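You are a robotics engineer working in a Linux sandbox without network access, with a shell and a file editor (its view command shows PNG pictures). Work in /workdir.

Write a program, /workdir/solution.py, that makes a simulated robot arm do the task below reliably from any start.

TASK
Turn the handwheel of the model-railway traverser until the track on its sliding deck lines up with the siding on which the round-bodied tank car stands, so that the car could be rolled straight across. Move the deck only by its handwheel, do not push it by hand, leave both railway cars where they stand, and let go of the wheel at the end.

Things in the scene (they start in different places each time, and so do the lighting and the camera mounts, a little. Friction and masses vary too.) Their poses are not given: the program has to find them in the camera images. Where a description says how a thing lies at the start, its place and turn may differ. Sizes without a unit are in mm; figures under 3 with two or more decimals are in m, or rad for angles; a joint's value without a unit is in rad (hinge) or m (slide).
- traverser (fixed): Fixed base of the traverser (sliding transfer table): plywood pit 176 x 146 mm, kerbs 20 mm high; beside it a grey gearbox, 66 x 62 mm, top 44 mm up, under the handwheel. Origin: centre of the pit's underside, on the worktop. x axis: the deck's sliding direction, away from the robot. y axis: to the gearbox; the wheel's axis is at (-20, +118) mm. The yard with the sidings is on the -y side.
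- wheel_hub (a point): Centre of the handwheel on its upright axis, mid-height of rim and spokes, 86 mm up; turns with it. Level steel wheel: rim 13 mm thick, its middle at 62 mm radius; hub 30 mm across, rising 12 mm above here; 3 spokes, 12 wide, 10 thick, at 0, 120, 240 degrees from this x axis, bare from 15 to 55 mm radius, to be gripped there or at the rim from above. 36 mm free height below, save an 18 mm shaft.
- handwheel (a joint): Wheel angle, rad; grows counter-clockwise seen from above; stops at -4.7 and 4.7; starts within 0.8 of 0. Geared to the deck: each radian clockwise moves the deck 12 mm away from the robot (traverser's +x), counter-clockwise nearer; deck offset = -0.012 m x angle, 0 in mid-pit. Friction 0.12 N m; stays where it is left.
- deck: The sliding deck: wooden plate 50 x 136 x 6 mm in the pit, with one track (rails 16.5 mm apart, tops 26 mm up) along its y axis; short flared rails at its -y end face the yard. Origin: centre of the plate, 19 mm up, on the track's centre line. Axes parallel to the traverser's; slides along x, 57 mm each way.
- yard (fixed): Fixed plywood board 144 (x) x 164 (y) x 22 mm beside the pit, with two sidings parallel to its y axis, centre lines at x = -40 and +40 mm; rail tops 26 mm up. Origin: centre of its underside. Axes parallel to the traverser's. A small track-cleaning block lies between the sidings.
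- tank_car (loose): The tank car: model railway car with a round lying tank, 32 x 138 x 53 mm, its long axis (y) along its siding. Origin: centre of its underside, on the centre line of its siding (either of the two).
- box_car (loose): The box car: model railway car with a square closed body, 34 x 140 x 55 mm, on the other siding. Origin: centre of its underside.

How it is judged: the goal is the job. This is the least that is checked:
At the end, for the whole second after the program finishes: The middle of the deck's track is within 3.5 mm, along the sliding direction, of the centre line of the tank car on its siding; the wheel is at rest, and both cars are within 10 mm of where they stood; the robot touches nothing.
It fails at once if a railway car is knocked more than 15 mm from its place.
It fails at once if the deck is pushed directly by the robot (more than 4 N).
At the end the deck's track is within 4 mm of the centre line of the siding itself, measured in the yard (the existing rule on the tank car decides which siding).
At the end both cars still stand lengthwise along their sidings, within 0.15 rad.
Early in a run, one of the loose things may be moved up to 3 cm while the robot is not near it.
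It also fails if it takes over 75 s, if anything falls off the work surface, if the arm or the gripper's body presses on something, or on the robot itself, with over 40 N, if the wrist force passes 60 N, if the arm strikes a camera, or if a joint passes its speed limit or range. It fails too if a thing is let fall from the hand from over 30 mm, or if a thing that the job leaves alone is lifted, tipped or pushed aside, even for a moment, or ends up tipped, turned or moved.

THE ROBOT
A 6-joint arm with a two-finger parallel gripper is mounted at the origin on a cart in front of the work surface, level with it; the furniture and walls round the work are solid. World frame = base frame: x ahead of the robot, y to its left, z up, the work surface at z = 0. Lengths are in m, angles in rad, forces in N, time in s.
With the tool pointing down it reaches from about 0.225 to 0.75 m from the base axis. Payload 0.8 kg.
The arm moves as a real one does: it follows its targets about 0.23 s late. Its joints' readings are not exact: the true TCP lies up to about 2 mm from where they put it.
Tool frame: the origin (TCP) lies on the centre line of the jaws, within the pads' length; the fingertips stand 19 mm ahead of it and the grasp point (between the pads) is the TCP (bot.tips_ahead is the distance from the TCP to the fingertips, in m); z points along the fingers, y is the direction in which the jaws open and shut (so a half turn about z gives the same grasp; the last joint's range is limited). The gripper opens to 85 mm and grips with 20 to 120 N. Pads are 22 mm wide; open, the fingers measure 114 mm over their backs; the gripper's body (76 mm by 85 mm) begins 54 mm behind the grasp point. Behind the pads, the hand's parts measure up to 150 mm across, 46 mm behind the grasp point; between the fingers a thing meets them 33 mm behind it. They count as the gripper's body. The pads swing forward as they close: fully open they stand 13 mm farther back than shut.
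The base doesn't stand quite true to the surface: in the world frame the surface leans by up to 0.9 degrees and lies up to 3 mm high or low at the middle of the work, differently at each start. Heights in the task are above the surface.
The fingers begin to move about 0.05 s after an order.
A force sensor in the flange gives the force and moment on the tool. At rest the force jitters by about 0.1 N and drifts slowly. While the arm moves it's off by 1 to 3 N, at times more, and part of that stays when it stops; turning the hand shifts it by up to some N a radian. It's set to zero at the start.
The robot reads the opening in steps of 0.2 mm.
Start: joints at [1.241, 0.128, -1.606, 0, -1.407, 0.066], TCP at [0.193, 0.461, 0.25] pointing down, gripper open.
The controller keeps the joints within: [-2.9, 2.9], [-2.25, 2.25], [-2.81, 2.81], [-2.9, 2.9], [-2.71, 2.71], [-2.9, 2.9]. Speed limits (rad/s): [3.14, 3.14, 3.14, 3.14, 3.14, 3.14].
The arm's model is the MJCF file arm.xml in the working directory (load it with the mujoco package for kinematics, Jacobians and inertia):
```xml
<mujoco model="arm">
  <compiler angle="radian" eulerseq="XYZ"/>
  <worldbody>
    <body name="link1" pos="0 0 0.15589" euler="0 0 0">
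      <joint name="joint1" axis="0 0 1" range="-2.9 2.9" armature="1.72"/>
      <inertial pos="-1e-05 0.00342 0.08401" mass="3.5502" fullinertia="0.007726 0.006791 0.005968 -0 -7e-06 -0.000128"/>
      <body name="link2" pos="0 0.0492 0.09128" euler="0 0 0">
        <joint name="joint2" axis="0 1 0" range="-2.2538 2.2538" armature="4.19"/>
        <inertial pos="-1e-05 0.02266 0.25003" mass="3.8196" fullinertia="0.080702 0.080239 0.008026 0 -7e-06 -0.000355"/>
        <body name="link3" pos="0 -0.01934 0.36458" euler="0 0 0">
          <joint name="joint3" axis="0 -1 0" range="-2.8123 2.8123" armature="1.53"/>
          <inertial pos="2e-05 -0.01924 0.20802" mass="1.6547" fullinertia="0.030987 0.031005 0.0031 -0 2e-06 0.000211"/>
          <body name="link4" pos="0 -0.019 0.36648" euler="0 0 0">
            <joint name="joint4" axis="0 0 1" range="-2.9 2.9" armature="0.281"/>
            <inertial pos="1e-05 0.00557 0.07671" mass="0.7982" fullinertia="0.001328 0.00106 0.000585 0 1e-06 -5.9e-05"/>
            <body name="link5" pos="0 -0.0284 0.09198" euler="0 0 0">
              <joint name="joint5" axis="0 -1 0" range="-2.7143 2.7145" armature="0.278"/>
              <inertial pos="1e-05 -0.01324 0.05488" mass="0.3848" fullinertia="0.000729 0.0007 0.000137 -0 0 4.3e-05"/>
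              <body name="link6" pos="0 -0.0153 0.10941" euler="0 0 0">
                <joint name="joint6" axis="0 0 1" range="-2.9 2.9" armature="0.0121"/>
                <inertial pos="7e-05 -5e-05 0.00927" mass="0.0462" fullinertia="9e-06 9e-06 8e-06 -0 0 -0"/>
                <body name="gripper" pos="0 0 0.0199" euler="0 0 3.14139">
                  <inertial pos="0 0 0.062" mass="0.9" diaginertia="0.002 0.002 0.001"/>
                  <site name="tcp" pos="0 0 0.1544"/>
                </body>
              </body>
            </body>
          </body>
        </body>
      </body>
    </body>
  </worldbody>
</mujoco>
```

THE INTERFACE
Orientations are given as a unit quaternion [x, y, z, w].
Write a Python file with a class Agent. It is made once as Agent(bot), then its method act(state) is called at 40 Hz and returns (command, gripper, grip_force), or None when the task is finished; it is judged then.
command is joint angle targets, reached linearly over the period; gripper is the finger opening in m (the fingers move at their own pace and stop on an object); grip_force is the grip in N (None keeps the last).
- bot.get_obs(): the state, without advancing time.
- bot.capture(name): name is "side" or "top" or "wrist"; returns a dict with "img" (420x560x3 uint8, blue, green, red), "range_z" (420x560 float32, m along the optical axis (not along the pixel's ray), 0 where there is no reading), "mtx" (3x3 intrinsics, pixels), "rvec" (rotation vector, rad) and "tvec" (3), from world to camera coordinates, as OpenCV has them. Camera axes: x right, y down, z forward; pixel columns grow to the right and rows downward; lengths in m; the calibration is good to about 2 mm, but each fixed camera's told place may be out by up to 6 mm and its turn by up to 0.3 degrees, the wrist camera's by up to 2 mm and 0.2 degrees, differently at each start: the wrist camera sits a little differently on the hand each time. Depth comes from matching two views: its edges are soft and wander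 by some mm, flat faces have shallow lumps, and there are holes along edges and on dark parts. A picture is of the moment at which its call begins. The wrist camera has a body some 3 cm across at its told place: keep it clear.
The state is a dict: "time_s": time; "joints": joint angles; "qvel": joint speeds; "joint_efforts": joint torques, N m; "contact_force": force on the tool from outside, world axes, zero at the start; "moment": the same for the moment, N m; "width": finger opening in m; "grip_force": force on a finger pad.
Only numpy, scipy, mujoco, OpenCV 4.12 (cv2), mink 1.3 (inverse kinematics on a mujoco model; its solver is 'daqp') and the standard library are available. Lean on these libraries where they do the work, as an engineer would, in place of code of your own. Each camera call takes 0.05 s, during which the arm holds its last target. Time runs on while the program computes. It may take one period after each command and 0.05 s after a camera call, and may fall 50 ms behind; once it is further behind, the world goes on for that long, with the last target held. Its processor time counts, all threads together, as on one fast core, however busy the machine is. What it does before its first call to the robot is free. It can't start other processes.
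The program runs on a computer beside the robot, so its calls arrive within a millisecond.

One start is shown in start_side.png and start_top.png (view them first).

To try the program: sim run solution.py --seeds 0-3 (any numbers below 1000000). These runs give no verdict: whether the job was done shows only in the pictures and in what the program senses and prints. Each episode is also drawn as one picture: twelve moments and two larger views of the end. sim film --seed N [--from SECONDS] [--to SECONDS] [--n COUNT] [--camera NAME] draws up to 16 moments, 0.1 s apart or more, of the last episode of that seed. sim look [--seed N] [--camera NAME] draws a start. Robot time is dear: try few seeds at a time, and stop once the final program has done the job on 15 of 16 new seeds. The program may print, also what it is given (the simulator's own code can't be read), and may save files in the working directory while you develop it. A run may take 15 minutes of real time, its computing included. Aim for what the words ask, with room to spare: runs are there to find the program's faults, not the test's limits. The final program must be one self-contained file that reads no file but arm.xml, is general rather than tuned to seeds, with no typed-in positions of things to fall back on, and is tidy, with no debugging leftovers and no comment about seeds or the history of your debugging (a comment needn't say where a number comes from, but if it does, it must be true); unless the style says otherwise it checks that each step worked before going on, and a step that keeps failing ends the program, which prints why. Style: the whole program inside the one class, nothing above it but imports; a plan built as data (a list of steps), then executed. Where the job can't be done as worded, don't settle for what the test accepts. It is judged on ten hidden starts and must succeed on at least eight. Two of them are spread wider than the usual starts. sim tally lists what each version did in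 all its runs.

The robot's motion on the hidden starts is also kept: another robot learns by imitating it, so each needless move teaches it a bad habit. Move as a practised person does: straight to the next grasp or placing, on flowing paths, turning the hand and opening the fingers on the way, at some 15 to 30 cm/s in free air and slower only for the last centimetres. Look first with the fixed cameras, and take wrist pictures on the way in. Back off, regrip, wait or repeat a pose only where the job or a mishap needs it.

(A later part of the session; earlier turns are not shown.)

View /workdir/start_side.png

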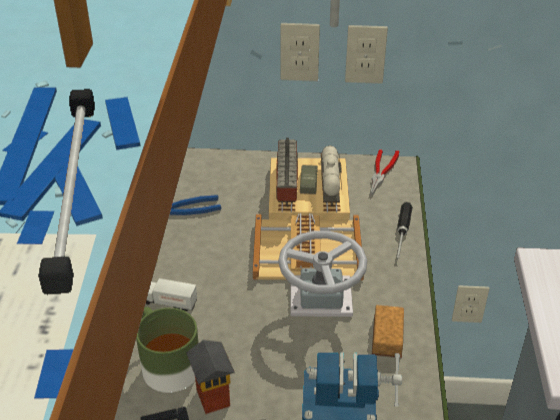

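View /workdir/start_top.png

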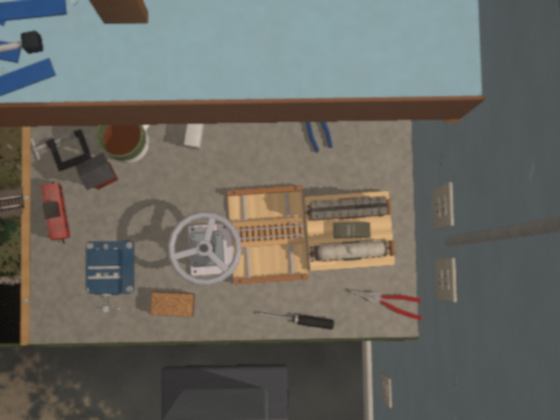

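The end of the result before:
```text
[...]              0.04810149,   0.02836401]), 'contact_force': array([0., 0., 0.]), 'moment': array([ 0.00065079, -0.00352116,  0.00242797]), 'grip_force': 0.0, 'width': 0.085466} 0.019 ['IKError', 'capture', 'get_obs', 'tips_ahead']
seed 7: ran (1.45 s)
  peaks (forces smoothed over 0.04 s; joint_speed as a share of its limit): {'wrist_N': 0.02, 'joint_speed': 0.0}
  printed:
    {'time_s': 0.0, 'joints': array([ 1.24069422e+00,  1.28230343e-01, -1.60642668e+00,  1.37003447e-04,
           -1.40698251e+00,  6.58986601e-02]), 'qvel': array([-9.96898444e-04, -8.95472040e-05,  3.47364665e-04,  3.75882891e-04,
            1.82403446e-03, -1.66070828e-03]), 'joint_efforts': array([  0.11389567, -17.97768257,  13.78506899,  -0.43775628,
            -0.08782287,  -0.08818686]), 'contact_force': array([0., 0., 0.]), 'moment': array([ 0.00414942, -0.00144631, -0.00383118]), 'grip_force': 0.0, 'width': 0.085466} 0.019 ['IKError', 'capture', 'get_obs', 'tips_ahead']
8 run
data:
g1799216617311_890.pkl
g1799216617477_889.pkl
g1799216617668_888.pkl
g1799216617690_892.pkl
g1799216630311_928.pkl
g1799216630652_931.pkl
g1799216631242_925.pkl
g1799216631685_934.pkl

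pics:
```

```bash
cd /workdir; cat > v.py <<'E'
import numpy as np,pickle,glob,cv2
np.set_printoptions(precision=4,suppress=True)
D=[pickle.load(open(f,'rb')) for f in sorted(glob.glob('data/g*'))]
for d in D[:3]:
  for n in ('top','side','wrist'):
    c=d[n];R=cv2.Rodrigues(np.array(c['rvec']))[0];print(n,-R.T@np.ravel(c['tvec']),R[2],R[0],c['mtx'][0,0],c['mtx'][:2,2])
def cloud(c):
    R=cv2.Rodrigues(np.array(c['rvec']))[0];K=c['mtx'];z=c['range_z'];v,u=np.indices(z.shape)
    p=np.stack([(u-K[0,2])/K[0,0]*z,(v-K[1,2])/K[1,1]*z,z],-1)
    return (p-np.ravel(c['tvec']))@R
cv2.imwrite('pics/tops.png',np.vstack([np.hstack([d['top']['img'][100:400,60:500] for d in D[i:i+4]]) for i in (0,4)]+[np.hstack([d['side']['img'][100:400,60:500] for d in D[i:i+4]]) for i in (0,4)]))
d=D[0]
rows=[]
for n in ('top','side','wrist'):
    P=cloud(d[n]);h=cv2.applyColorMap(np.clip((P[...,2]+.01)/.12*255,0,255).astype(np.uint8),cv2.COLORMAP_TURBO);h[d[n]['range_z']==0]=0
    rows.append(np.vstack([d[n]['img'],h]))
cv2.imwrite('pics/d.png',np.hstack(rows))
E
python3 v.py
```

View /workdir/pics/tops.png

View /workdir/pics/d.png

```text
top [ 0.4325 -0.1362  1.4147] [ 0.0683  0.0132 -0.9976] [-0.0294 -0.9995 -0.0153] 721.7413999946534 [269.0289 216.6345]
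side [0.4781 0.8796 0.9514] [ 0.0511 -0.7512 -0.6581] [-0.9986 -0.0482 -0.0226] 813.6369936317841 [292.5122 206.016 ]
wrist [0.2232 0.5268 0.372 ] [-0.1101 -0.2629 -0.9585] [ 0.9229 -0.3849 -0.0004] 328.71451872467253 [277.4044 202.6436]
top [ 0.4506 -0.1149  1.394 ] [ 0.0679  0.0069 -0.9977] [ 0.0027 -1.     -0.0067] 721.7413999946534 [269.0289 216.6345]
side [0.4582 0.8817 0.9345] [ 0.0466 -0.7654 -0.6419] [-0.9986 -0.0526 -0.0098] 813.6369936317841 [292.5122 206.016 ]
wrist [0.2232 0.5268 0.372 ] [-0.1101 -0.2629 -0.9585] [ 0.9229 -0.3849 -0.0004] 328.71451872467253 [277.4044 202.6436]
top [ 0.4672 -0.1128  1.3875] [ 0.0312 -0.0074 -0.9995] [-0.0192 -0.9998  0.0068] 721.7413999946534 [269.0289 216.6345]
side [0.4873 0.8953 0.9462] [ 0.0229 -0.7634 -0.6455] [-0.9993 -0.0357  0.0067] 813.6369936317841 [292.5122 206.016 ]
wrist [0.2232 0.5268 0.3722] [-0.11   -0.2625 -0.9586] [ 0.923  -0.3849 -0.0005] 328.71451872467253 [277.4044 202.6436]
```

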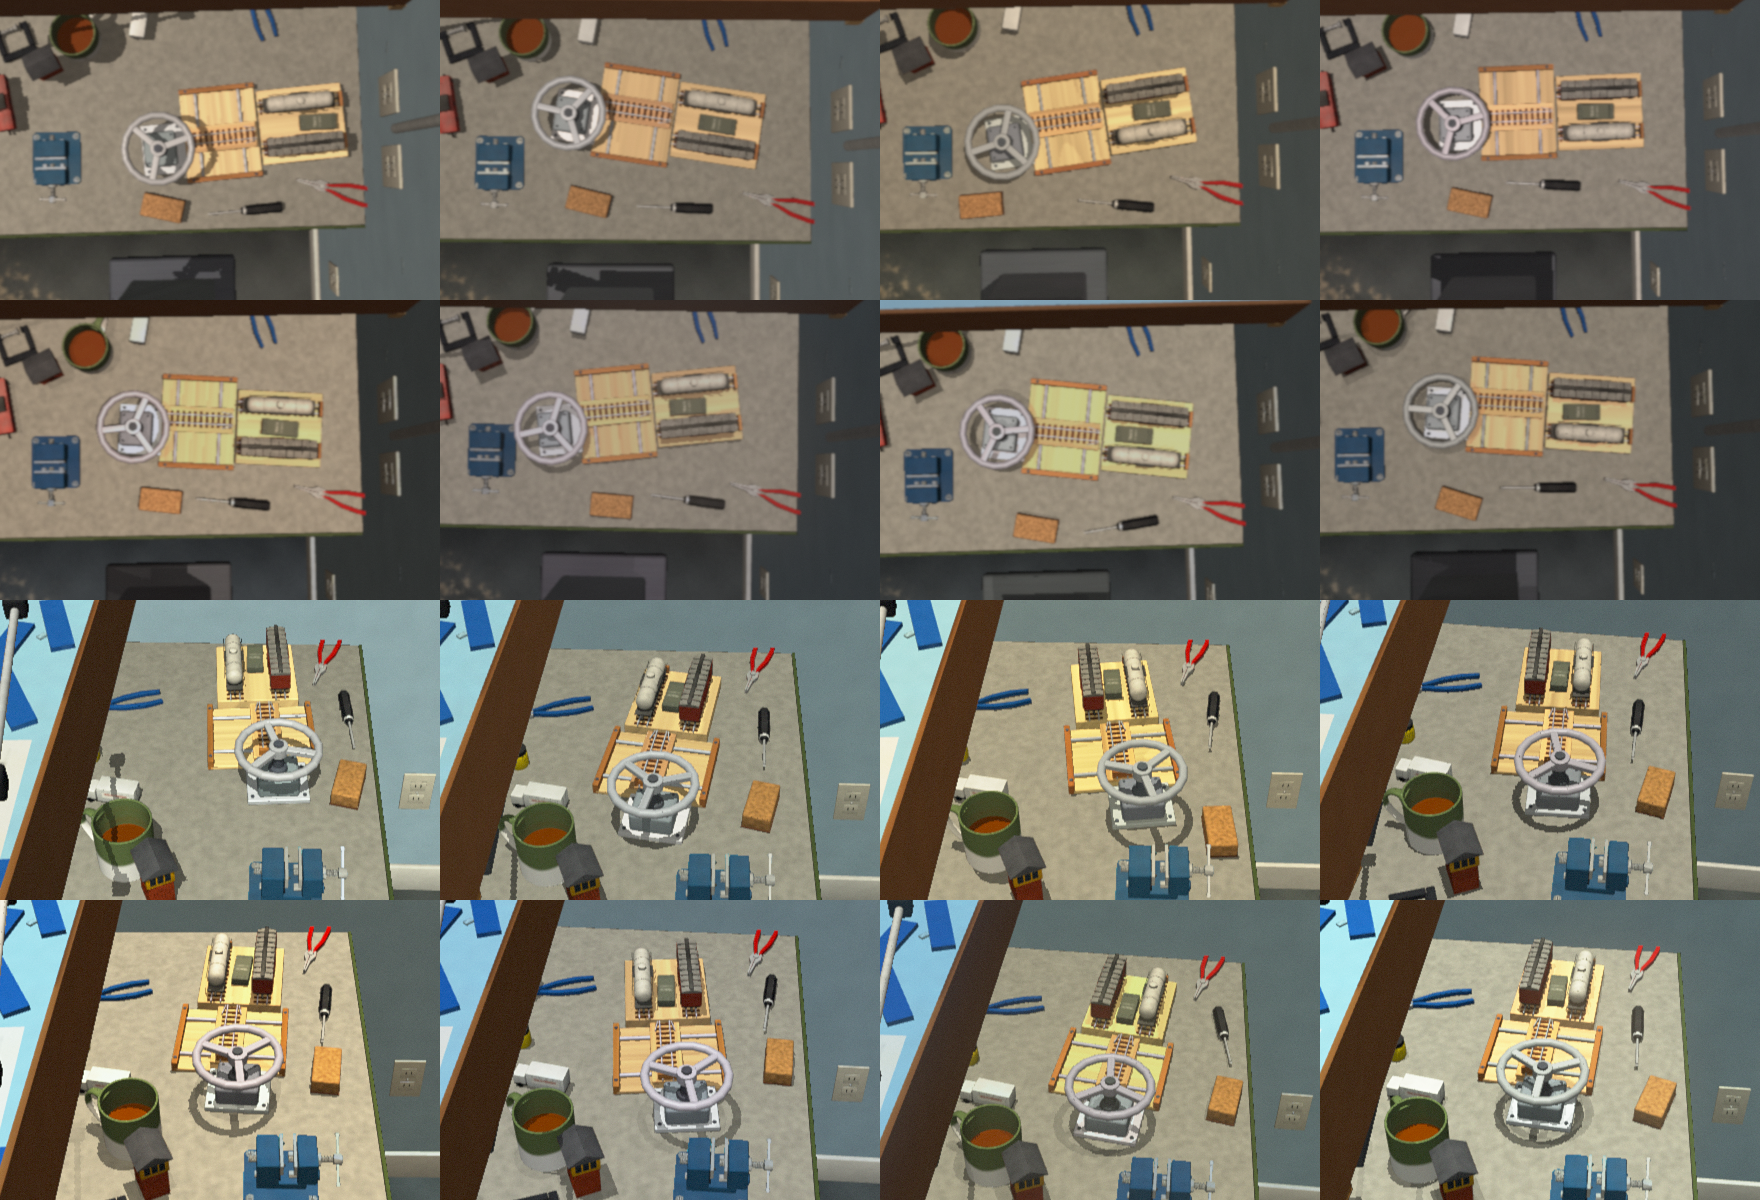

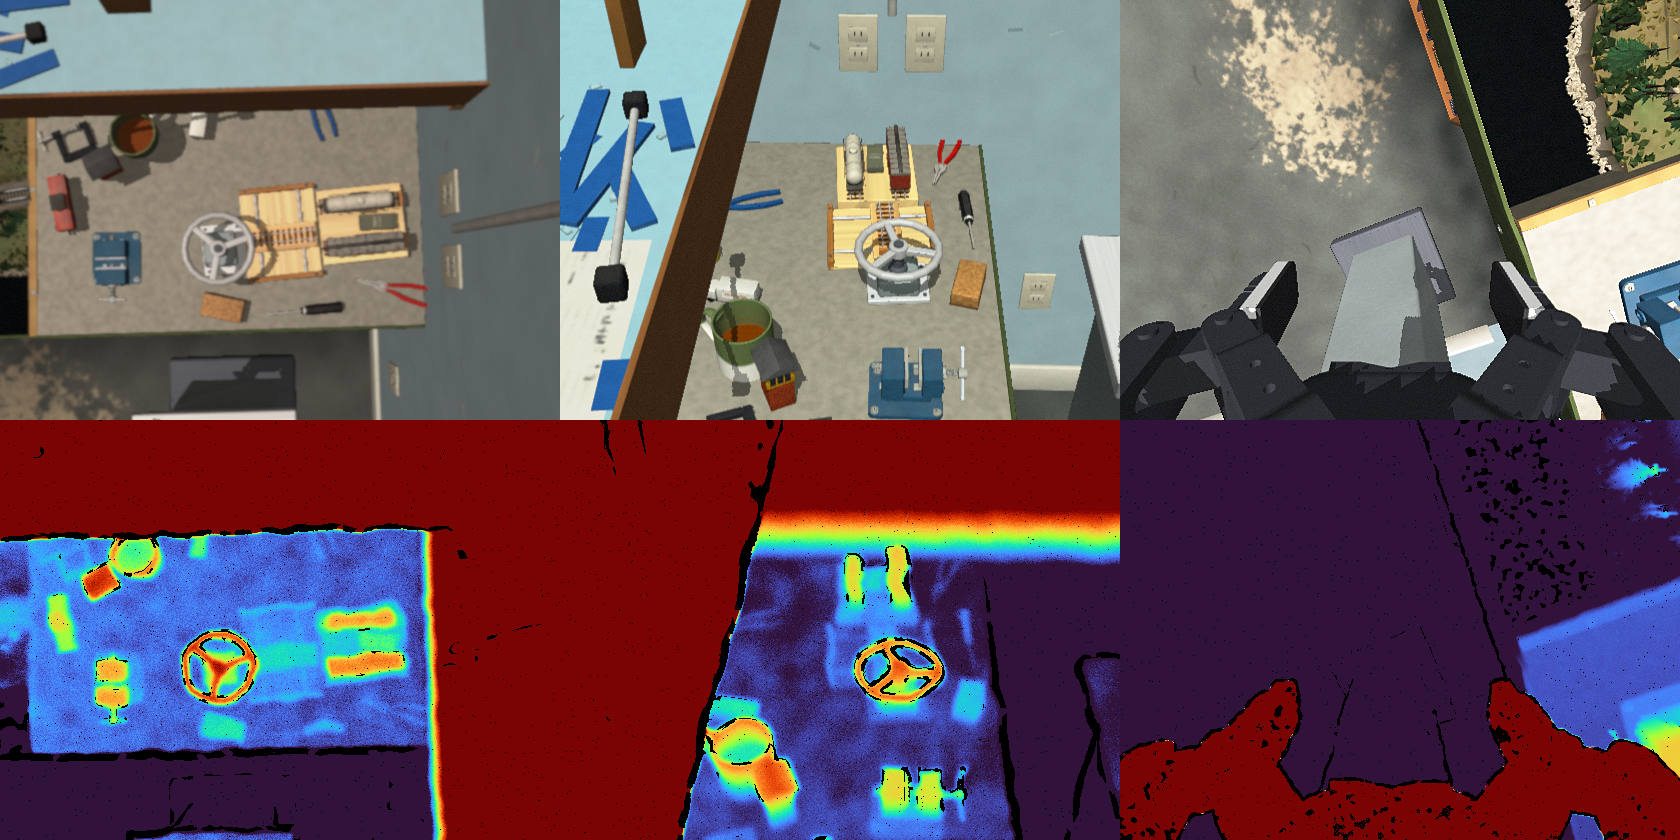

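```bash
cd /workdir; cat > u.py <<'E'
import numpy as np,pickle,glob,cv2
np.set_printoptions(precision=4,suppress=True,linewidth=160)
D=[pickle.load(open(f,'rb')) for f in sorted(glob.glob('data/g*'))]
def cloud(c):
    R=cv2.Rodrigues(np.array(c['rvec']))[0];K=c['mtx'];z=c['range_z'];v,u=np.indices(z.shape)
    p=np.stack([(u-K[0,2])/K[0,0]*z,(v-K[1,2])/K[1,1]*z,z],-1)
    return (p-np.ravel(c['tvec']))@R
def proj(c,P):
    R=cv2.Rodrigues(np.array(c['rvec']))[0];p=P@R.T+np.ravel(c['tvec']);p=p@c['mtx'].T
    return (p[...,:2]/p[...,2:]).astype(np.float32)
E
cat > v2.py <<'E'
from u import *
X,Y=np.meshgrid(np.arange(.62,.32,-.0006),np.arange(.14,-.42,-.0006),indexing='ij')
rows=[]
for d in (D[0],D[4],D[6]):
    r=[]
    for n in('top','side'):
        uv=proj(d[n],np.stack([X,Y,X*0+.026],-1));r.append(cv2.remap(d[n]['img'],uv,None,cv2.INTER_CUBIC))
    rows.append(np.hstack(r))
cv2.imwrite('pics/r.png',np.vstack(rows))
for d in D:
  for n in('top','side'):
    P=cloud(d[n]);P=P[d[n]['range_z']>0]
    m=(abs(P[:,2])<.015)&(P[:,0]>.3)&(P[:,0]<.7)&(abs(P[:,1])<.38);Q=P[m]
    k=np.ones(len(Q),bool)
    for i in range(6):
        A=np.c_[Q[:,:2]-[.47,0],np.ones(len(Q))];w=np.linalg.lstsq(A[k],Q[k,2],rcond=None)[0];r=Q[:,2]-A@w;k=abs(r)<2*r[k].std()
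    hi=P[(P[:,2]>.14)&(abs(P[:,1])<.35)]
    print(n,w,r[k].std(),hi[:,0].min(),np.median(hi[:,2]))
E
python3 v2.py
```

View /workdir/pics/r.png

```text
top [0.0066 0.0101 0.0052] 0.0029738359653375657 0.6598253650332987 0.4696213241529795
side [ 0.0053  0.0128 -0.0052] 0.0024583987044024484 0.6604740516598684 0.46379974781874916
top [0.0012 0.0093 0.0054] 0.003004129004307319 0.6603979185546024 0.46914952838489044
side [-0.0048  0.0104 -0.0017] 0.002447384004115086 0.6551708502859163 0.46256334841428665
top [-0.0121  0.0028 -0.0021] 0.003177353753003558 0.657263387767966 0.4593704075511772
side [-0.0126 -0.0006  0.0013] 0.0024046934963690373 0.6599333132844749 0.46293003753974826
top [ 0.0155  0.0007 -0.0034] 0.003257801865620615 0.6516720364106326 0.46539010469237874
side [ 0.0184 -0.0009  0.0013] 0.0024424382969801873 0.2019364962838392 0.4709567735190271
top [ 0.0015  0.0132 -0.0023] 0.003191356142511213 0.6547040699967579 0.4608239931749644
side [0.0008 0.0159 0.0011] 0.002260831563800568 0.6564006030755097 0.46856309492936954
top [-0.0092  0.0003  0.0008] 0.003254166274255469 0.6619402072845786 0.46473051152308703
side [-0.007   0.0023  0.002 ] 0.0024420955454679187 0.6600011094691828 0.46722355636280677
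top [-0.0099 -0.0013  0.0039] 0.003028027727659275 0.6550510056202989 0.4641239467022422
side [-0.0105 -0.0023 -0.0025] 0.0025784605059583935 0.662019810956115 0.45989295431173866
top [0.0124 0.0108 0.0075] 0.002678512707638841 0.6521666160849652 0.4728378237281069
side [0.0121 0.0113 0.0006] 0.0023116103756387475 0.6542425117943113 0.4706321173783942
```

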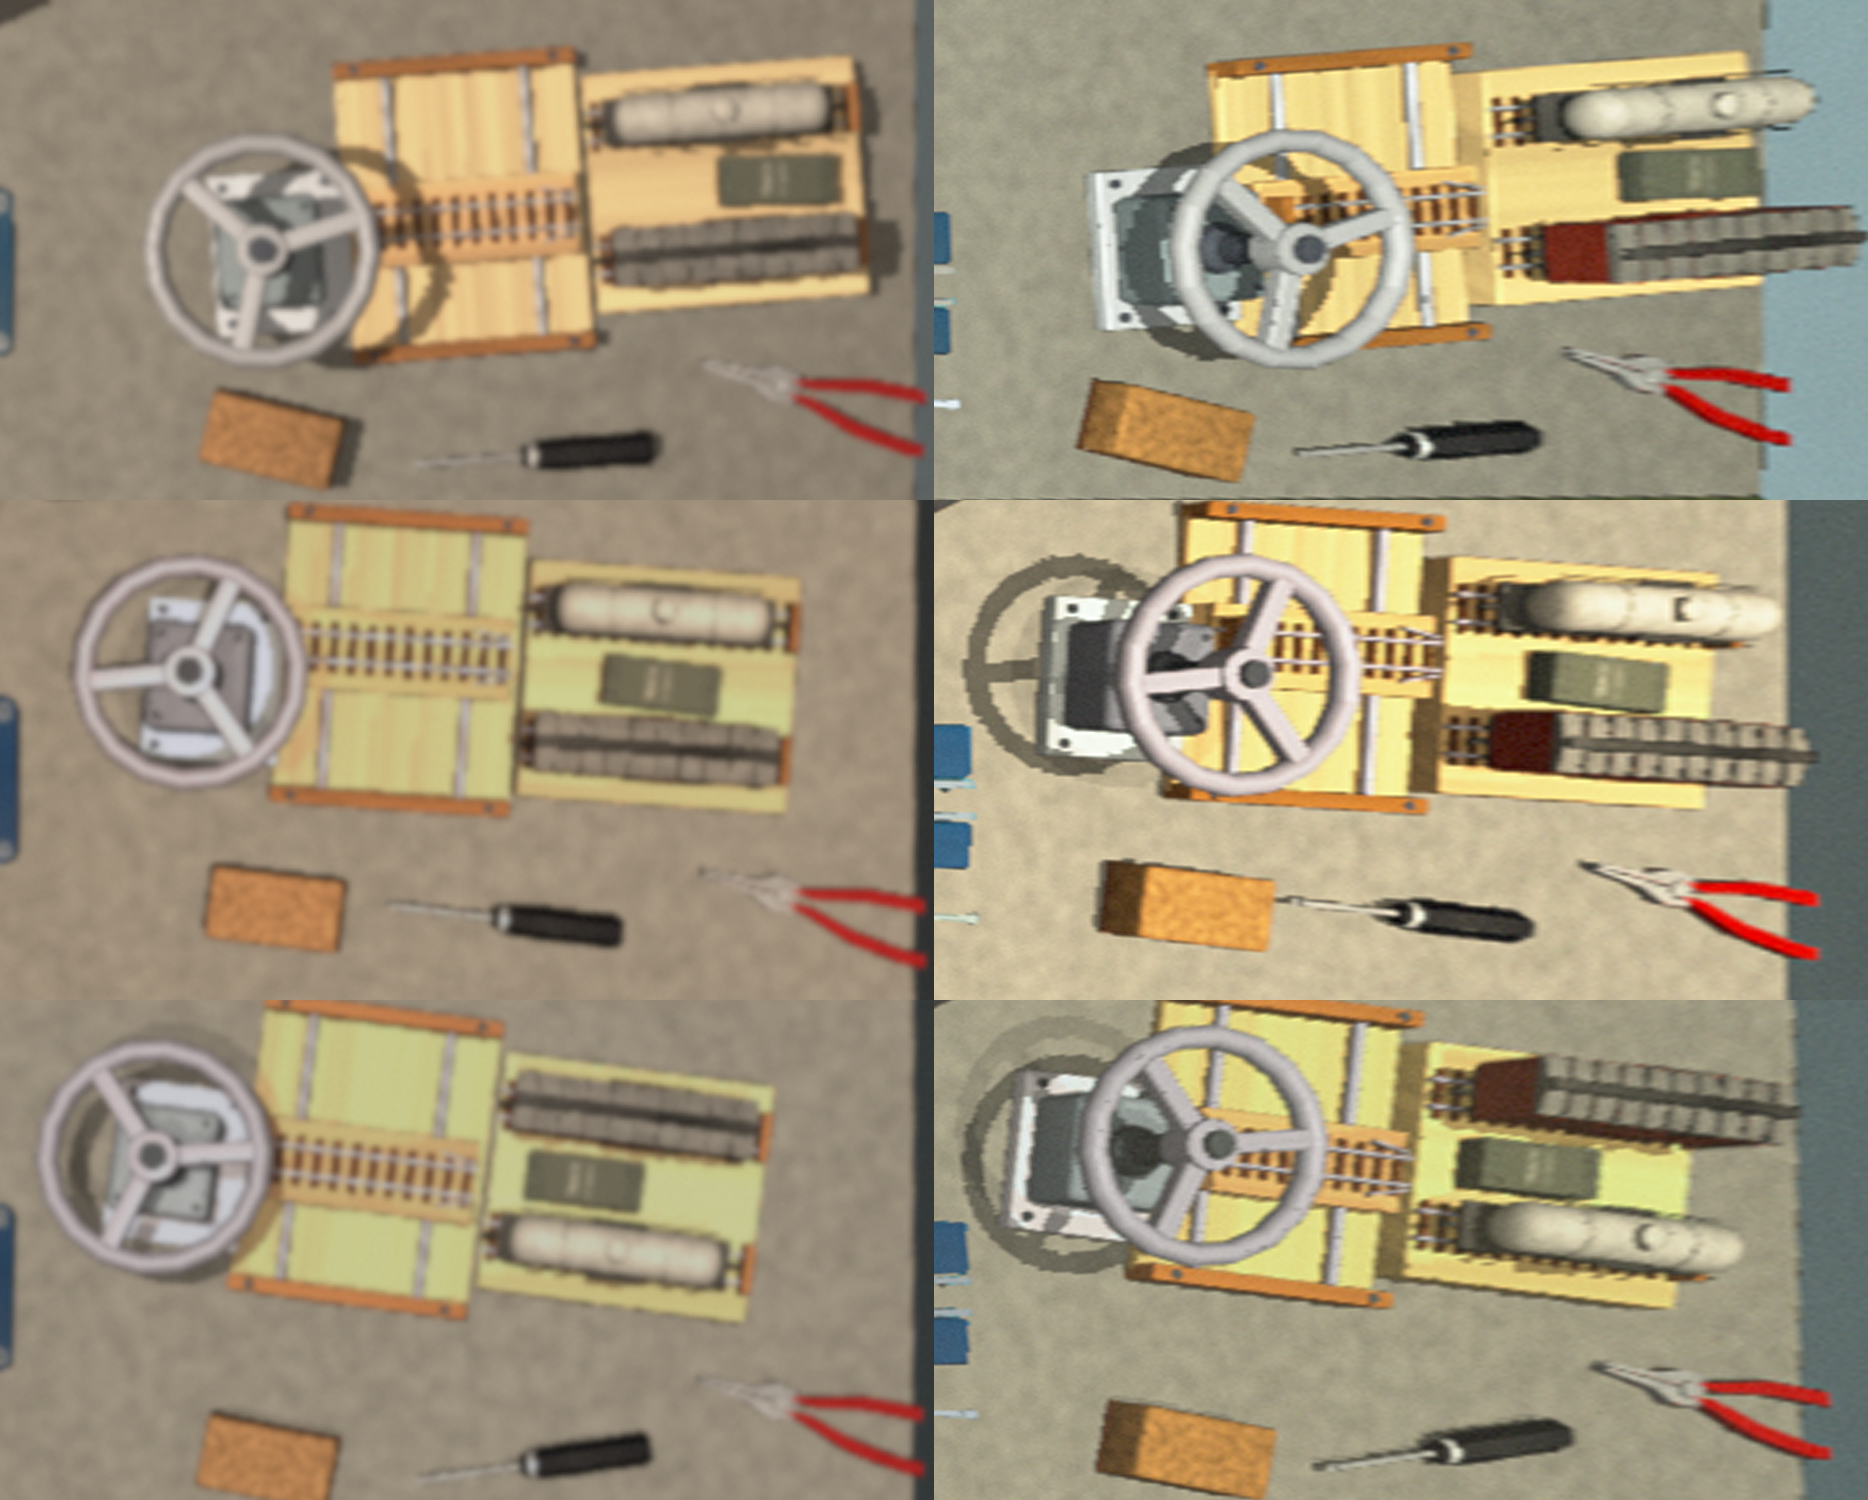

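```bash
cd /workdir; cat > solution.py <<'E'
import cv2
import mink
import mujoco
import numpy as np
from scipy.interpolate import BPoly
from scipy.ndimage import gaussian_filter1d
from scipy.optimize import least_squares
from scipy.spatial.transform import Rotation


class Agent:
    """Lines a traverser's deck up with the tank car's siding by turning its handwheel.

    The top camera gives the wheel, the sidings and the deck's track, and from them the
    turn that is needed. The hand takes a spoke from above, chosen so that the last joint
    can make the whole turn, and carries it round the wheel's axis, yielding to side forces.

    Positions are in the bench frame: the world frame levelled to the work surface.
    A hand pose is [x, y, z, yaw], fingers down, yaw being the heading of the tool's x axis.
    "Across" is the deck's sliding direction and "along" the direction of the tracks,
    both measured from the wheel's axis.
    """

    class StepFailed(Exception):
        """A step's check did not pass; the message says why."""

    # The traverser and the yard.
    WHEEL_HEIGHT = 0.086
    RIM_RADIUS = 0.062
    RIM_HALF_THICKNESS = 0.0065
    SPOKE_WIDTH = 0.012
    SPOKE_PITCH = 2 * np.pi / 3
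    WHEEL_STOP = 4.7
    DECK_PER_RAD = -0.012
    PIT_ACROSS = 0.020
    DECK_TRAVEL = 0.057
    RAIL_HEIGHT = 0.026
    RAIL_SPACING = 0.0175
    YARD_HEIGHT = 0.022
    YARD_WIDTH = 0.144
    SIDING_OFFSET = 0.040
    CAR_HEIGHT = 0.075
    CAR_WIDTH = 0.034
    DECK_ALONG = (-0.170, -0.080)
    YARD_ALONG = (-0.345, -0.205)
    CARS_ALONG = (-0.315, -0.235)

    # The hand and its motion.
    PERIOD = 0.025
    LAG = 0.23
    WRIST_RANGE = 2.84
    GRIP_RADIUS = 0.033
    GRIP_HEIGHT = 0.005
    CLEAR_HEIGHT = 0.055
    OPENING = 0.032
    GRIP_FORCE = 30.0
    TRAVEL_SPEED = 0.28
    SWING_RATE = 2.0
    TURN_RATE = 1.5
    YIELD_RATE = 0.0004
    FORCE_DEADBAND = 2.0
    BUMP_FORCE = 12.0
    JAM_FORCE = 35.0

    # Acceptance.
    TRIM_TOLERANCE = 0.0012
    FINAL_TOLERANCE = 0.002
    ATTEMPTS = 3
    TIME_LIMIT = 70.0

    def __init__(self, bot):
        self.bot = bot
        model = mujoco.MjModel.from_xml_path("arm.xml")
        self.arm = mink.Configuration(model)
        self.tcp_task = mink.FrameTask("tcp", "site", position_cost=1.0, orientation_cost=0.3)
        self.joint_limits = [mink.ConfigurationLimit(model)]
        self.state = None
        self.joints = None
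        self.pose = None
        self.opening = None
        self.bench = np.eye(4)
        self.program = self.run()

    def act(self, state):
        self.state = state
        if self.joints is None:
            self.joints = np.array(state["joints"])
            self.opening = state["width"]
        if next(self.program, True):
            return None
        return self.joints, self.opening, self.GRIP_FORCE

    # ------------------------------------------------------------------ seeing

    def look(self, name):
        """A picture, with its bench-frame projection matrix and points (NaN without depth)."""
        shot = self.bot.capture(name)
        to_camera = np.eye(4)
        to_camera[:3, :3] = cv2.Rodrigues(np.asarray(shot["rvec"], float))[0]
        to_camera[:3, 3] = np.ravel(shot["tvec"])
        projection = shot["mtx"] @ (to_camera @ self.bench)[:3]
        depth = np.where(shot["range_z"] > 0, shot["range_z"], np.float32("nan"))
        rows, cols = np.indices(depth.shape, np.float32)
        back = np.linalg.inv(np.vstack([projection, [0, 0, 0, 1]]))[:3]
        points = cv2.transform(cv2.merge([cols * depth, rows * depth, depth]), back)
        return {"image": shot["img"].astype(np.float32), "points": points,
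                "height": points[..., 2].copy(), "projection": projection}

    @staticmethod
    def rectify(view, layer, origin, yaw, xs, ys, height):
        """Resamples an image layer on a level grid (columns xs, rows ys) at the given height."""
        c, s = np.cos(yaw), np.sin(yaw)
        place = np.array([[c, -s, origin[0]], [s, c, origin[1]], [0, 0, height], [0, 0, 1]])
        grid = np.array([[xs[1] - xs[0], 0, xs[0]], [0, ys[1] - ys[0], ys[0]], [0, 0, 1]])
        return cv2.warpPerspective(layer, view["projection"] @ place @ grid, (len(xs), len(ys)),
                                   flags=cv2.INTER_LINEAR | cv2.WARP_INVERSE_MAP)

    def cross_section(self, view, layer, yaw, across, along, height):
        """The mean of a layer along the tracks, at each of the given places across them."""
        strip = self.rectify(view, layer, self.hub, yaw, across, np.arange(*along, 0.002), height)
        seen = np.isfinite(strip)
        return np.where(seen, strip, 0).sum(0) / np.maximum(seen.sum(0), 1)

    def find_bench(self, view):
        """The bench frame, from a plane through the work surface."""
        points = view["points"][::4, ::4].reshape(-1, 3).astype(float)
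        points = points[(np.abs(points[:, 2]) < 0.025) & (np.hypot(*points[:, :2].T) < 0.75)]
        if len(points) < 300:
            raise self.StepFailed("the work surface is not in view")
        design = np.c_[points[:, :2], np.ones(len(points))]
        a, b, c = least_squares(lambda w: design @ w - points[:, 2], [0, 0, np.median(points[:, 2])],
                                loss="cauchy", f_scale=0.003).x
        tilt = np.eye(4)
        tilt[:3, :3] = Rotation.from_rotvec([b, -a, 0]).as_matrix()
        tilt[2, 3] = c
        return self.bench @ tilt

    def spot_wheel(self, view):
        """The rough place of the wheel: a free-standing ring at the wheel's height."""
        cell, top = 0.002, self.WHEEL_HEIGHT + 0.004
        xs, ys = np.arange(0.1, 0.85, cell), np.arange(-0.6, 0.6, cell)
        level = (np.abs(view["height"] - top) < 0.02).astype(np.float32)
        plan_view = self.rectify(view, level, (0, 0), 0, xs, ys, top)
        off_rim = np.abs(np.hypot(*np.mgrid[-42:43, -42:43]) * cell - self.RIM_RADIUS)
        rim, beside = off_rim < 0.005, (off_rim > 0.013) & (off_rim < 0.021)
        match = cv2.filter2D(plan_view, -1, rim / rim.sum() - beside / beside.sum())
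        _, score, _, (col, row) = cv2.minMaxLoc(match)
        if score < 0.35:
            raise self.StepFailed("the handwheel is not in view")
        return np.array([xs[col], ys[row], self.WHEEL_HEIGHT])

    def fit_wheel(self, view, guess):
        """The wheel's centre and the heading of a spoke, fitted to the depth near a guess."""
        points = view["points"][np.abs(view["height"] - guess[2] - 0.004) < 0.016].astype(float)
        points = points[np.hypot(*(points[:, :2] - guess[:2]).T) < self.RIM_RADIUS + 0.025]
        points = points[::1 + len(points) // 3000]

        def rim_gap(hub, sample):
            radius = np.hypot(*(sample[:, :2] - hub[:2]).T)
            return np.hypot(radius - self.RIM_RADIUS, sample[:, 2] - hub[2]) - self.RIM_HALF_THICKNESS

        hub = guess
        for band in (0.018, 0.010):
            rim = points[np.abs(np.hypot(*(points[:, :2] - hub[:2]).T) - self.RIM_RADIUS) < band]
            sectors = np.histogram(np.arctan2(*(rim[:, :2] - hub[:2]).T), 24, (-np.pi, np.pi))[0]
            if np.count_nonzero(sectors > 3) < 14:
                raise self.StepFailed("too little of the wheel's rim is in view")
            centre = least_squares(lambda c: np.hypot(*(rim[:, :2] - c).T) - self.RIM_RADIUS, hub[:2],
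                                   loss="soft_l1", f_scale=0.005).x
            crest = np.abs(np.hypot(*(rim[:, :2] - centre).T) - self.RIM_RADIUS) < 0.003
            hub = np.r_[centre, np.median(rim[crest, 2]) - self.RIM_HALF_THICKNESS]
        offsets = (points[:, :2] - hub[:2]) @ [1, 1j]
        offsets = offsets[(np.abs(offsets) > 0.024) & (np.abs(offsets) < 0.048)]
        threefold = np.exp(3j * np.angle(offsets)).sum() / max(len(offsets), 1)
        if len(offsets) < 30 or abs(threefold) < 0.5:
            raise self.StepFailed("the wheel's spokes cannot be made out")
        return hub, np.angle(threefold) / 3

    def find_yard(self, view):
        """The heading of the sliding direction, and the middle of the yard across it."""
        # Roughly: the heading at which the two cars stand square on either side of the pit's middle.
        across = self.PIT_ACROSS + np.arange(-0.08, 0.081, 0.002)
        on_car = np.abs(np.abs(across - self.PIT_ACROSS) - self.SIDING_OFFSET) < self.CAR_WIDTH / 2
        raised = (np.abs(view["height"] - self.CAR_HEIGHT) < 0.025).astype(np.float32)
        yaws = np.arange(-0.9, 0.9, 0.02)
        scores = [self.cross_section(view, raised, yaw, across, self.CARS_ALONG, self.CAR_HEIGHT)
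                  @ (on_car / on_car.sum() - ~on_car / (~on_car).sum()) for yaw in yaws]
        if max(scores) < 0.3:
            raise self.StepFailed("the two cars are not in view beside the traverser")

        # Finely: the heading that makes the long edges of the pit, track and yard sharpest.
        step = 0.0005
        across = self.PIT_ACROSS + np.arange(-0.125, 0.125, step)
        grey = view["image"].mean(2)
        yaws = yaws[np.argmax(scores)] + np.arange(-0.12, 0.12, 0.003)
        sharpness = [sum(np.square(np.diff(self.cross_section(view, grey, yaw, across[::2], along,
                                                              self.YARD_HEIGHT))).sum()
                         for along in (self.YARD_ALONG, self.DECK_ALONG)) for yaw in yaws]
        yaw = yaws[np.argmax(gaussian_filter1d(sharpness, 2))]

        # The yard's middle lies halfway between the two edges of its yellow plywood.
        blue, green, red = cv2.split(view["image"])
        yellowness = ((red + green) / 2 - blue) / (grey + 10)
        section = self.cross_section(view, yellowness, yaw, across, self.YARD_ALONG, self.YARD_HEIGHT)
        slope = gaussian_filter1d(section, 3, order=1) / step
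        middles = self.PIT_ACROSS + np.arange(-0.03, 0.03, 0.0001)
        rising = np.interp(middles - self.YARD_WIDTH / 2, across, slope)
        falling = -np.interp(middles + self.YARD_WIDTH / 2, across, slope)
        best = np.argmax(rising + falling)
        self.dbg = dict(cars=max(scores), edges=(rising[best], falling[best]))
        if min(rising[best], falling[best]) < 5:
            raise self.StepFailed("the yard's edges cannot be made out")
        return yaw, middles[best]

    def find_tank_siding(self, view, middle):
        """The siding of the tank car, whose round body has the smaller cross-section."""
        sidings = middle + np.array([-1, 1]) * self.SIDING_OFFSET
        width = np.linspace(-0.5, 0.5, 18) * self.CAR_WIDTH
        heights = np.array([self.cross_section(view, view["height"], self.yaw, siding + width,
                                               self.CARS_ALONG, self.CAR_HEIGHT).mean()
                            for siding in sidings])
        self.dbg["h"] = heights
        return sidings[np.argmin(heights)]

    def find_track(self, view):
        """The middle of the deck's track: two thin steel lines on the wood."""
        step = 0.0005
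        across = self.PIT_ACROSS + np.arange(-0.085, 0.085, step)
        blueness = view["image"][..., 0] / (view["image"].mean(2) + 10)
        blueness[view["height"] > self.RAIL_HEIGHT + 0.025] = np.nan
        section = self.cross_section(view, blueness, self.yaw, across, self.DECK_ALONG, self.RAIL_HEIGHT)
        ridge = gaussian_filter1d(section, 2) - gaussian_filter1d(section, 8)
        middles = self.PIT_ACROSS + np.arange(-1, 1, 0.002) * (self.DECK_TRAVEL + 0.003)
        rails = [np.interp(middles + side * self.RAIL_SPACING / 2, across, ridge) for side in (-1, 1)]
        contrast = np.sqrt(np.prod(np.maximum(rails, 0), axis=0))
        self.dbg["rail"] = contrast.max(), contrast[np.abs(middles - middles[np.argmax(contrast)]) > .006].max()
        if contrast.max() < 0.02:
            raise self.StepFailed("the deck's rails cannot be made out")
        return middles[np.argmax(contrast)]

    def run(self):
        yield
E
cat > t.py <<'E'
from u import *
import time
from solution import Agent
class B:
    def capture(s,n): return s.d[n]
ims=[]
for d in D:
    b=B();b.d=d;a=Agent(b);t=time.process_time()
    a.bench=a.find_bench(a.look('top'));v=a.look('top');t1=time.process_time()
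    a.hub,sp=a.fit_wheel(v,a.spot_wheel(v));t2=time.process_time()
    a.yaw,mid=a.find_yard(v);t3=time.process_time();sid=a.find_tank_siding(v,mid);tr=a.find_track(v)
    ang=(sp-a.yaw+np.pi/3)%(2*np.pi/3)-np.pi/3
    print(a.hub,'yaw %.3f mid %.1f sid %.1f track %.1f fromwheel %.1f'%(a.yaw,mid*1e3-20,sid*1e3-20,tr*1e3-20,-12*ang),{k:np.array(x) for k,x in a.dbg.items()},np.diff([t,t1,t2,t3,time.process_time()]))
    xs=np.arange(-.09,.13,.0005);ys=np.arange(-.38,.08,.0005)
    im=a.rectify(v,d['top']['img'],a.hub,a.yaw,xs,ys,.024)
    for x,c in((mid-.072,(255,0,0)),(mid+.072,(255,0,0)),(sid,(0,0,255)),(tr,(0,255,0))):
        im[::3,int(round((x-xs[0])/.0005))]=c
    ims.append(im)
cv2.imwrite('pics/r.png',np.vstack([np.hstack(ims[:4]),np.hstack(ims[4:8])]))
E
OMP_NUM_THREADS=1 python3 t.py
```

View /workdir/pics/r.png

```text
[ 0.4711 -0.0226  0.0738] yaw 0.069 mid -0.5 sid 39.5 track -10.8 fromwheel -9.1 {'cars': array(0.7958), 'edges': array([38.4482, 37.0191]), 'h': array([0.0707, 0.0572]), 'rail': array([0.0594, 0.0198])} [0.0614 0.047  0.0698 0.0091]
[0.5474 0.0418 0.0731] yaw -0.149 mid 2.5 sid 42.5 track 6.2 fromwheel 6.8 {'cars': array(0.9047), 'edges': array([39.2734, 38.5593]), 'h': array([0.069 , 0.0644]), 'rail': array([0.0766, 0.025 ])} [0.0429 0.0338 0.0787 0.0087]
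[0.4649 0.0359 0.0736] yaw 0.138 mid -3.5 sid -43.5 track 3.7 fromwheel 3.9 {'cars': array(0.8676), 'edges': array([39.3045, 36.9016]), 'h': array([0.0603, 0.0718]), 'rail': array([0.0666, 0.0246])} [0.0292 0.0322 0.0712 0.009 ]
[0.5093 0.0219 0.0742] yaw 0.024 mid -4.0 sid -44.0 track -8.6 fromwheel -9.5 {'cars': array(0.8071), 'edges': array([41.3094, 41.9009]), 'h': array([0.0597, 0.0667]), 'rail': array([0.0665, 0.0133])} [0.0159 0.0352 0.0746 0.009 ]
[0.5147 0.0194 0.0725] yaw -0.070 mid -6.5 sid 33.5 track 2.8 fromwheel 4.4 {'cars': array(0.8631), 'edges': array([30.7082, 31.8663]), 'h': array([0.0731, 0.062 ]), 'rail': array([0.0753, 0.0199])} [0.0249 0.0343 0.0808 0.0092]
[0.4945 0.0536 0.0747] yaw 0.123 mid -3.0 sid 37.0 track 4.3 fromwheel 4.6 {'cars': array(0.8374), 'edges': array([32.3206, 34.6379]), 'h': array([0.0696, 0.0572]), 'rail': array([0.0613, 0.0128])} [0.0214 0.0374 0.0735 0.009 ]
[0.5236 0.0407 0.0743] yaw -0.131 mid -0.0 sid -40.0 track -9.7 fromwheel -8.5 {'cars': array(0.8387), 'edges': array([36.332 , 29.8497]), 'h': array([0.0593, 0.0713]), 'rail': array([0.0761, 0.0238])} [0.0251 0.0366 0.0676 0.0085]
[0.5314 0.0168 0.0749] yaw -0.079 mid -4.5 sid -44.5 track 4.8 fromwheel 7.2 {'cars': array(0.8486), 'edges': array([32.4581, 37.5399]), 'h': array([0.0608, 0.0718]), 'rail': array([0.0678, 0.0276])} [0.0153 0.0319 0.0659 0.0086]
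```

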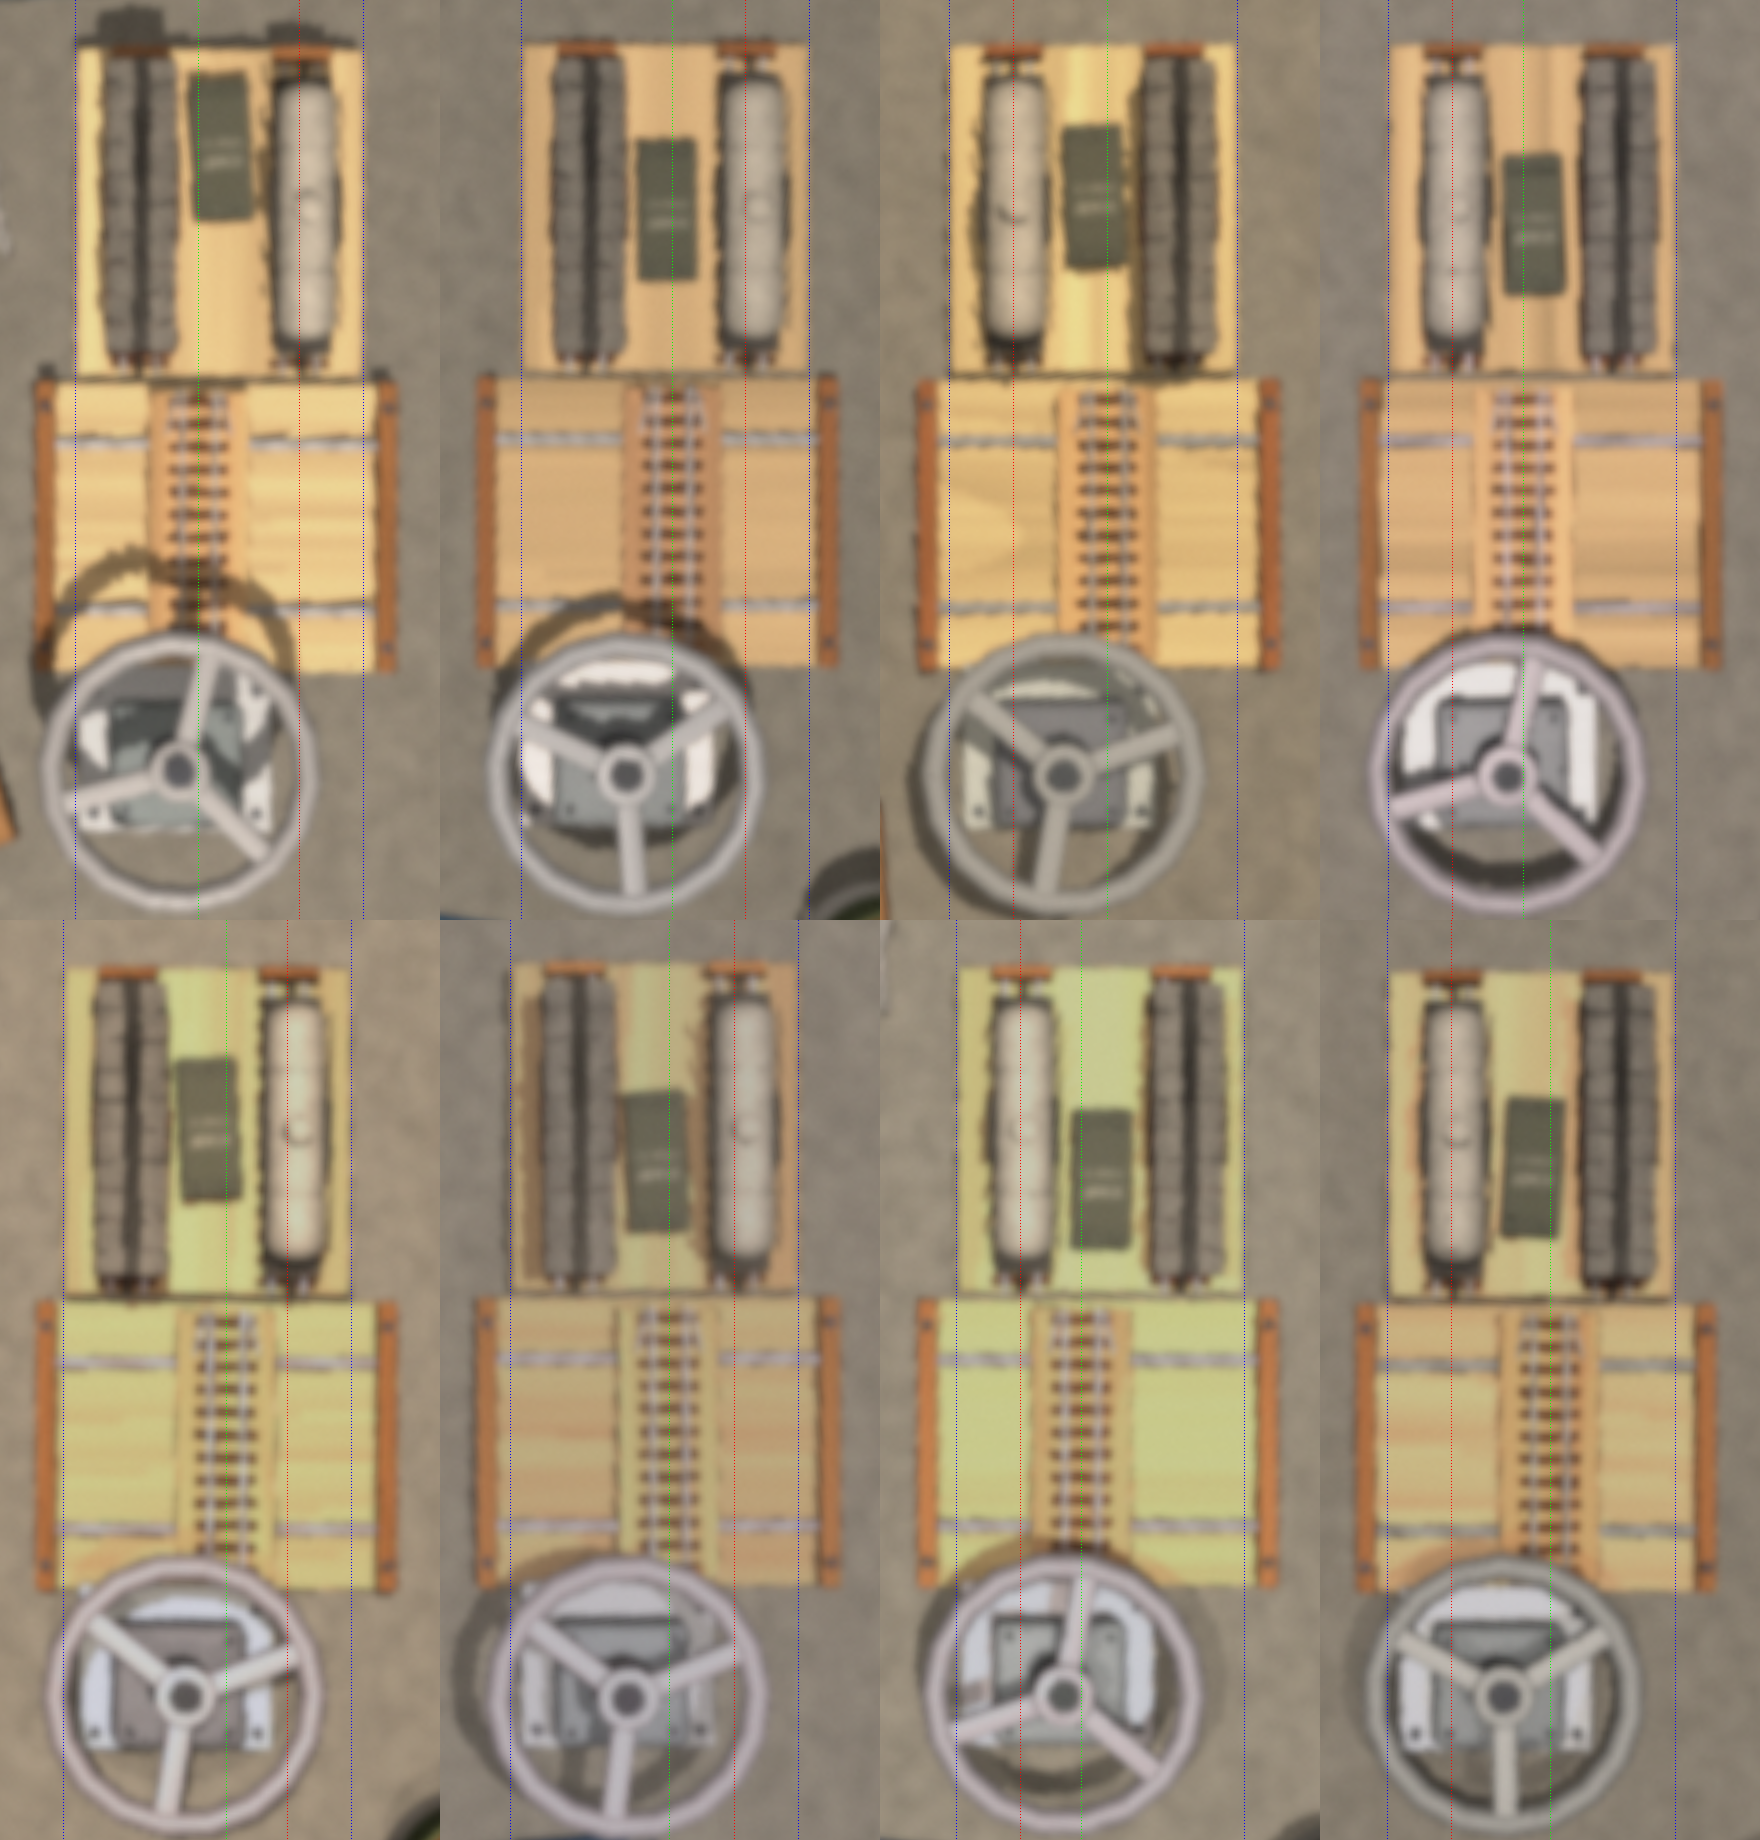

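```bash
cd /workdir; cat > t2.py <<'E'
from u import *
from solution import Agent
class B:
    def capture(s,n): return s.d[n]
for d in D:
    b=B();b.d=d;a=Agent(b)
    a.bench=a.find_bench(a.look('top'));v=a.look('top')
    a.hub,sp=a.fit_wheel(v,a.spot_wheel(v))
    a.yaw,mid=a.find_yard(v);sid=a.find_tank_siding(v,mid)
    out=[]
    for n in('top','side'):
        P=a.look(n)['points'].reshape(-1,3);z=((P[:,:2]-a.hub[:2])@[1,1j])*np.exp(-1j*a.yaw)
        r=[]
        for s in (sid,2*mid-sid):
            m=(abs(z.real-s)<.034)&(z.imag>-.335)&(z.imag<-.215)&(P[:,2]>.05)
            r.append([m.sum()/10,np.mean(P[m,2])*1e3,np.median(P[m,2])*1e3,np.percentile(P[m,2],75)*1e3,(P[m,2]-.05).sum()])
        out+=[np.round(np.array(r[1])-r[0],1),round(r[1][4]/r[0][4],2)]
    print(*out)
E
python3 t2.py
```

```text
[30.1  5.9  6.7  6.2 11.7] 1.86 [23.1  2.7  2.7  2.8  3.4] 2.22
[14.6  4.4  4.8  4.7  7.8] 1.44 [41.5 10.3 12.  12.4 11.7] 5.0
[30.3  6.5  7.   6.9 12.8] 1.88 [33.5  6.4  7.6  8.1 12.3] 2.05
[15.4  4.1  4.9  4.   6.9] 1.48 [23.4  8.5 10.   7.8 11.7] 2.0
[29.6  8.   8.5  8.4 14.5] 1.99 [22.9  8.9  9.6  8.6 11.2] 2.12
[37.5  7.8  9.2  8.6 14.8] 2.25 [28.7  8.4  9.   8.2 11.3] 2.39
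[34.   6.5  7.2  6.6 13.4] 1.96 [24.7  7.8  8.7  8.6  8.2] 2.91
[27.3  7.3  8.4  7.9 13.1] 1.94 [21.2  7.6  9.   9.2  7.5] 2.58
```

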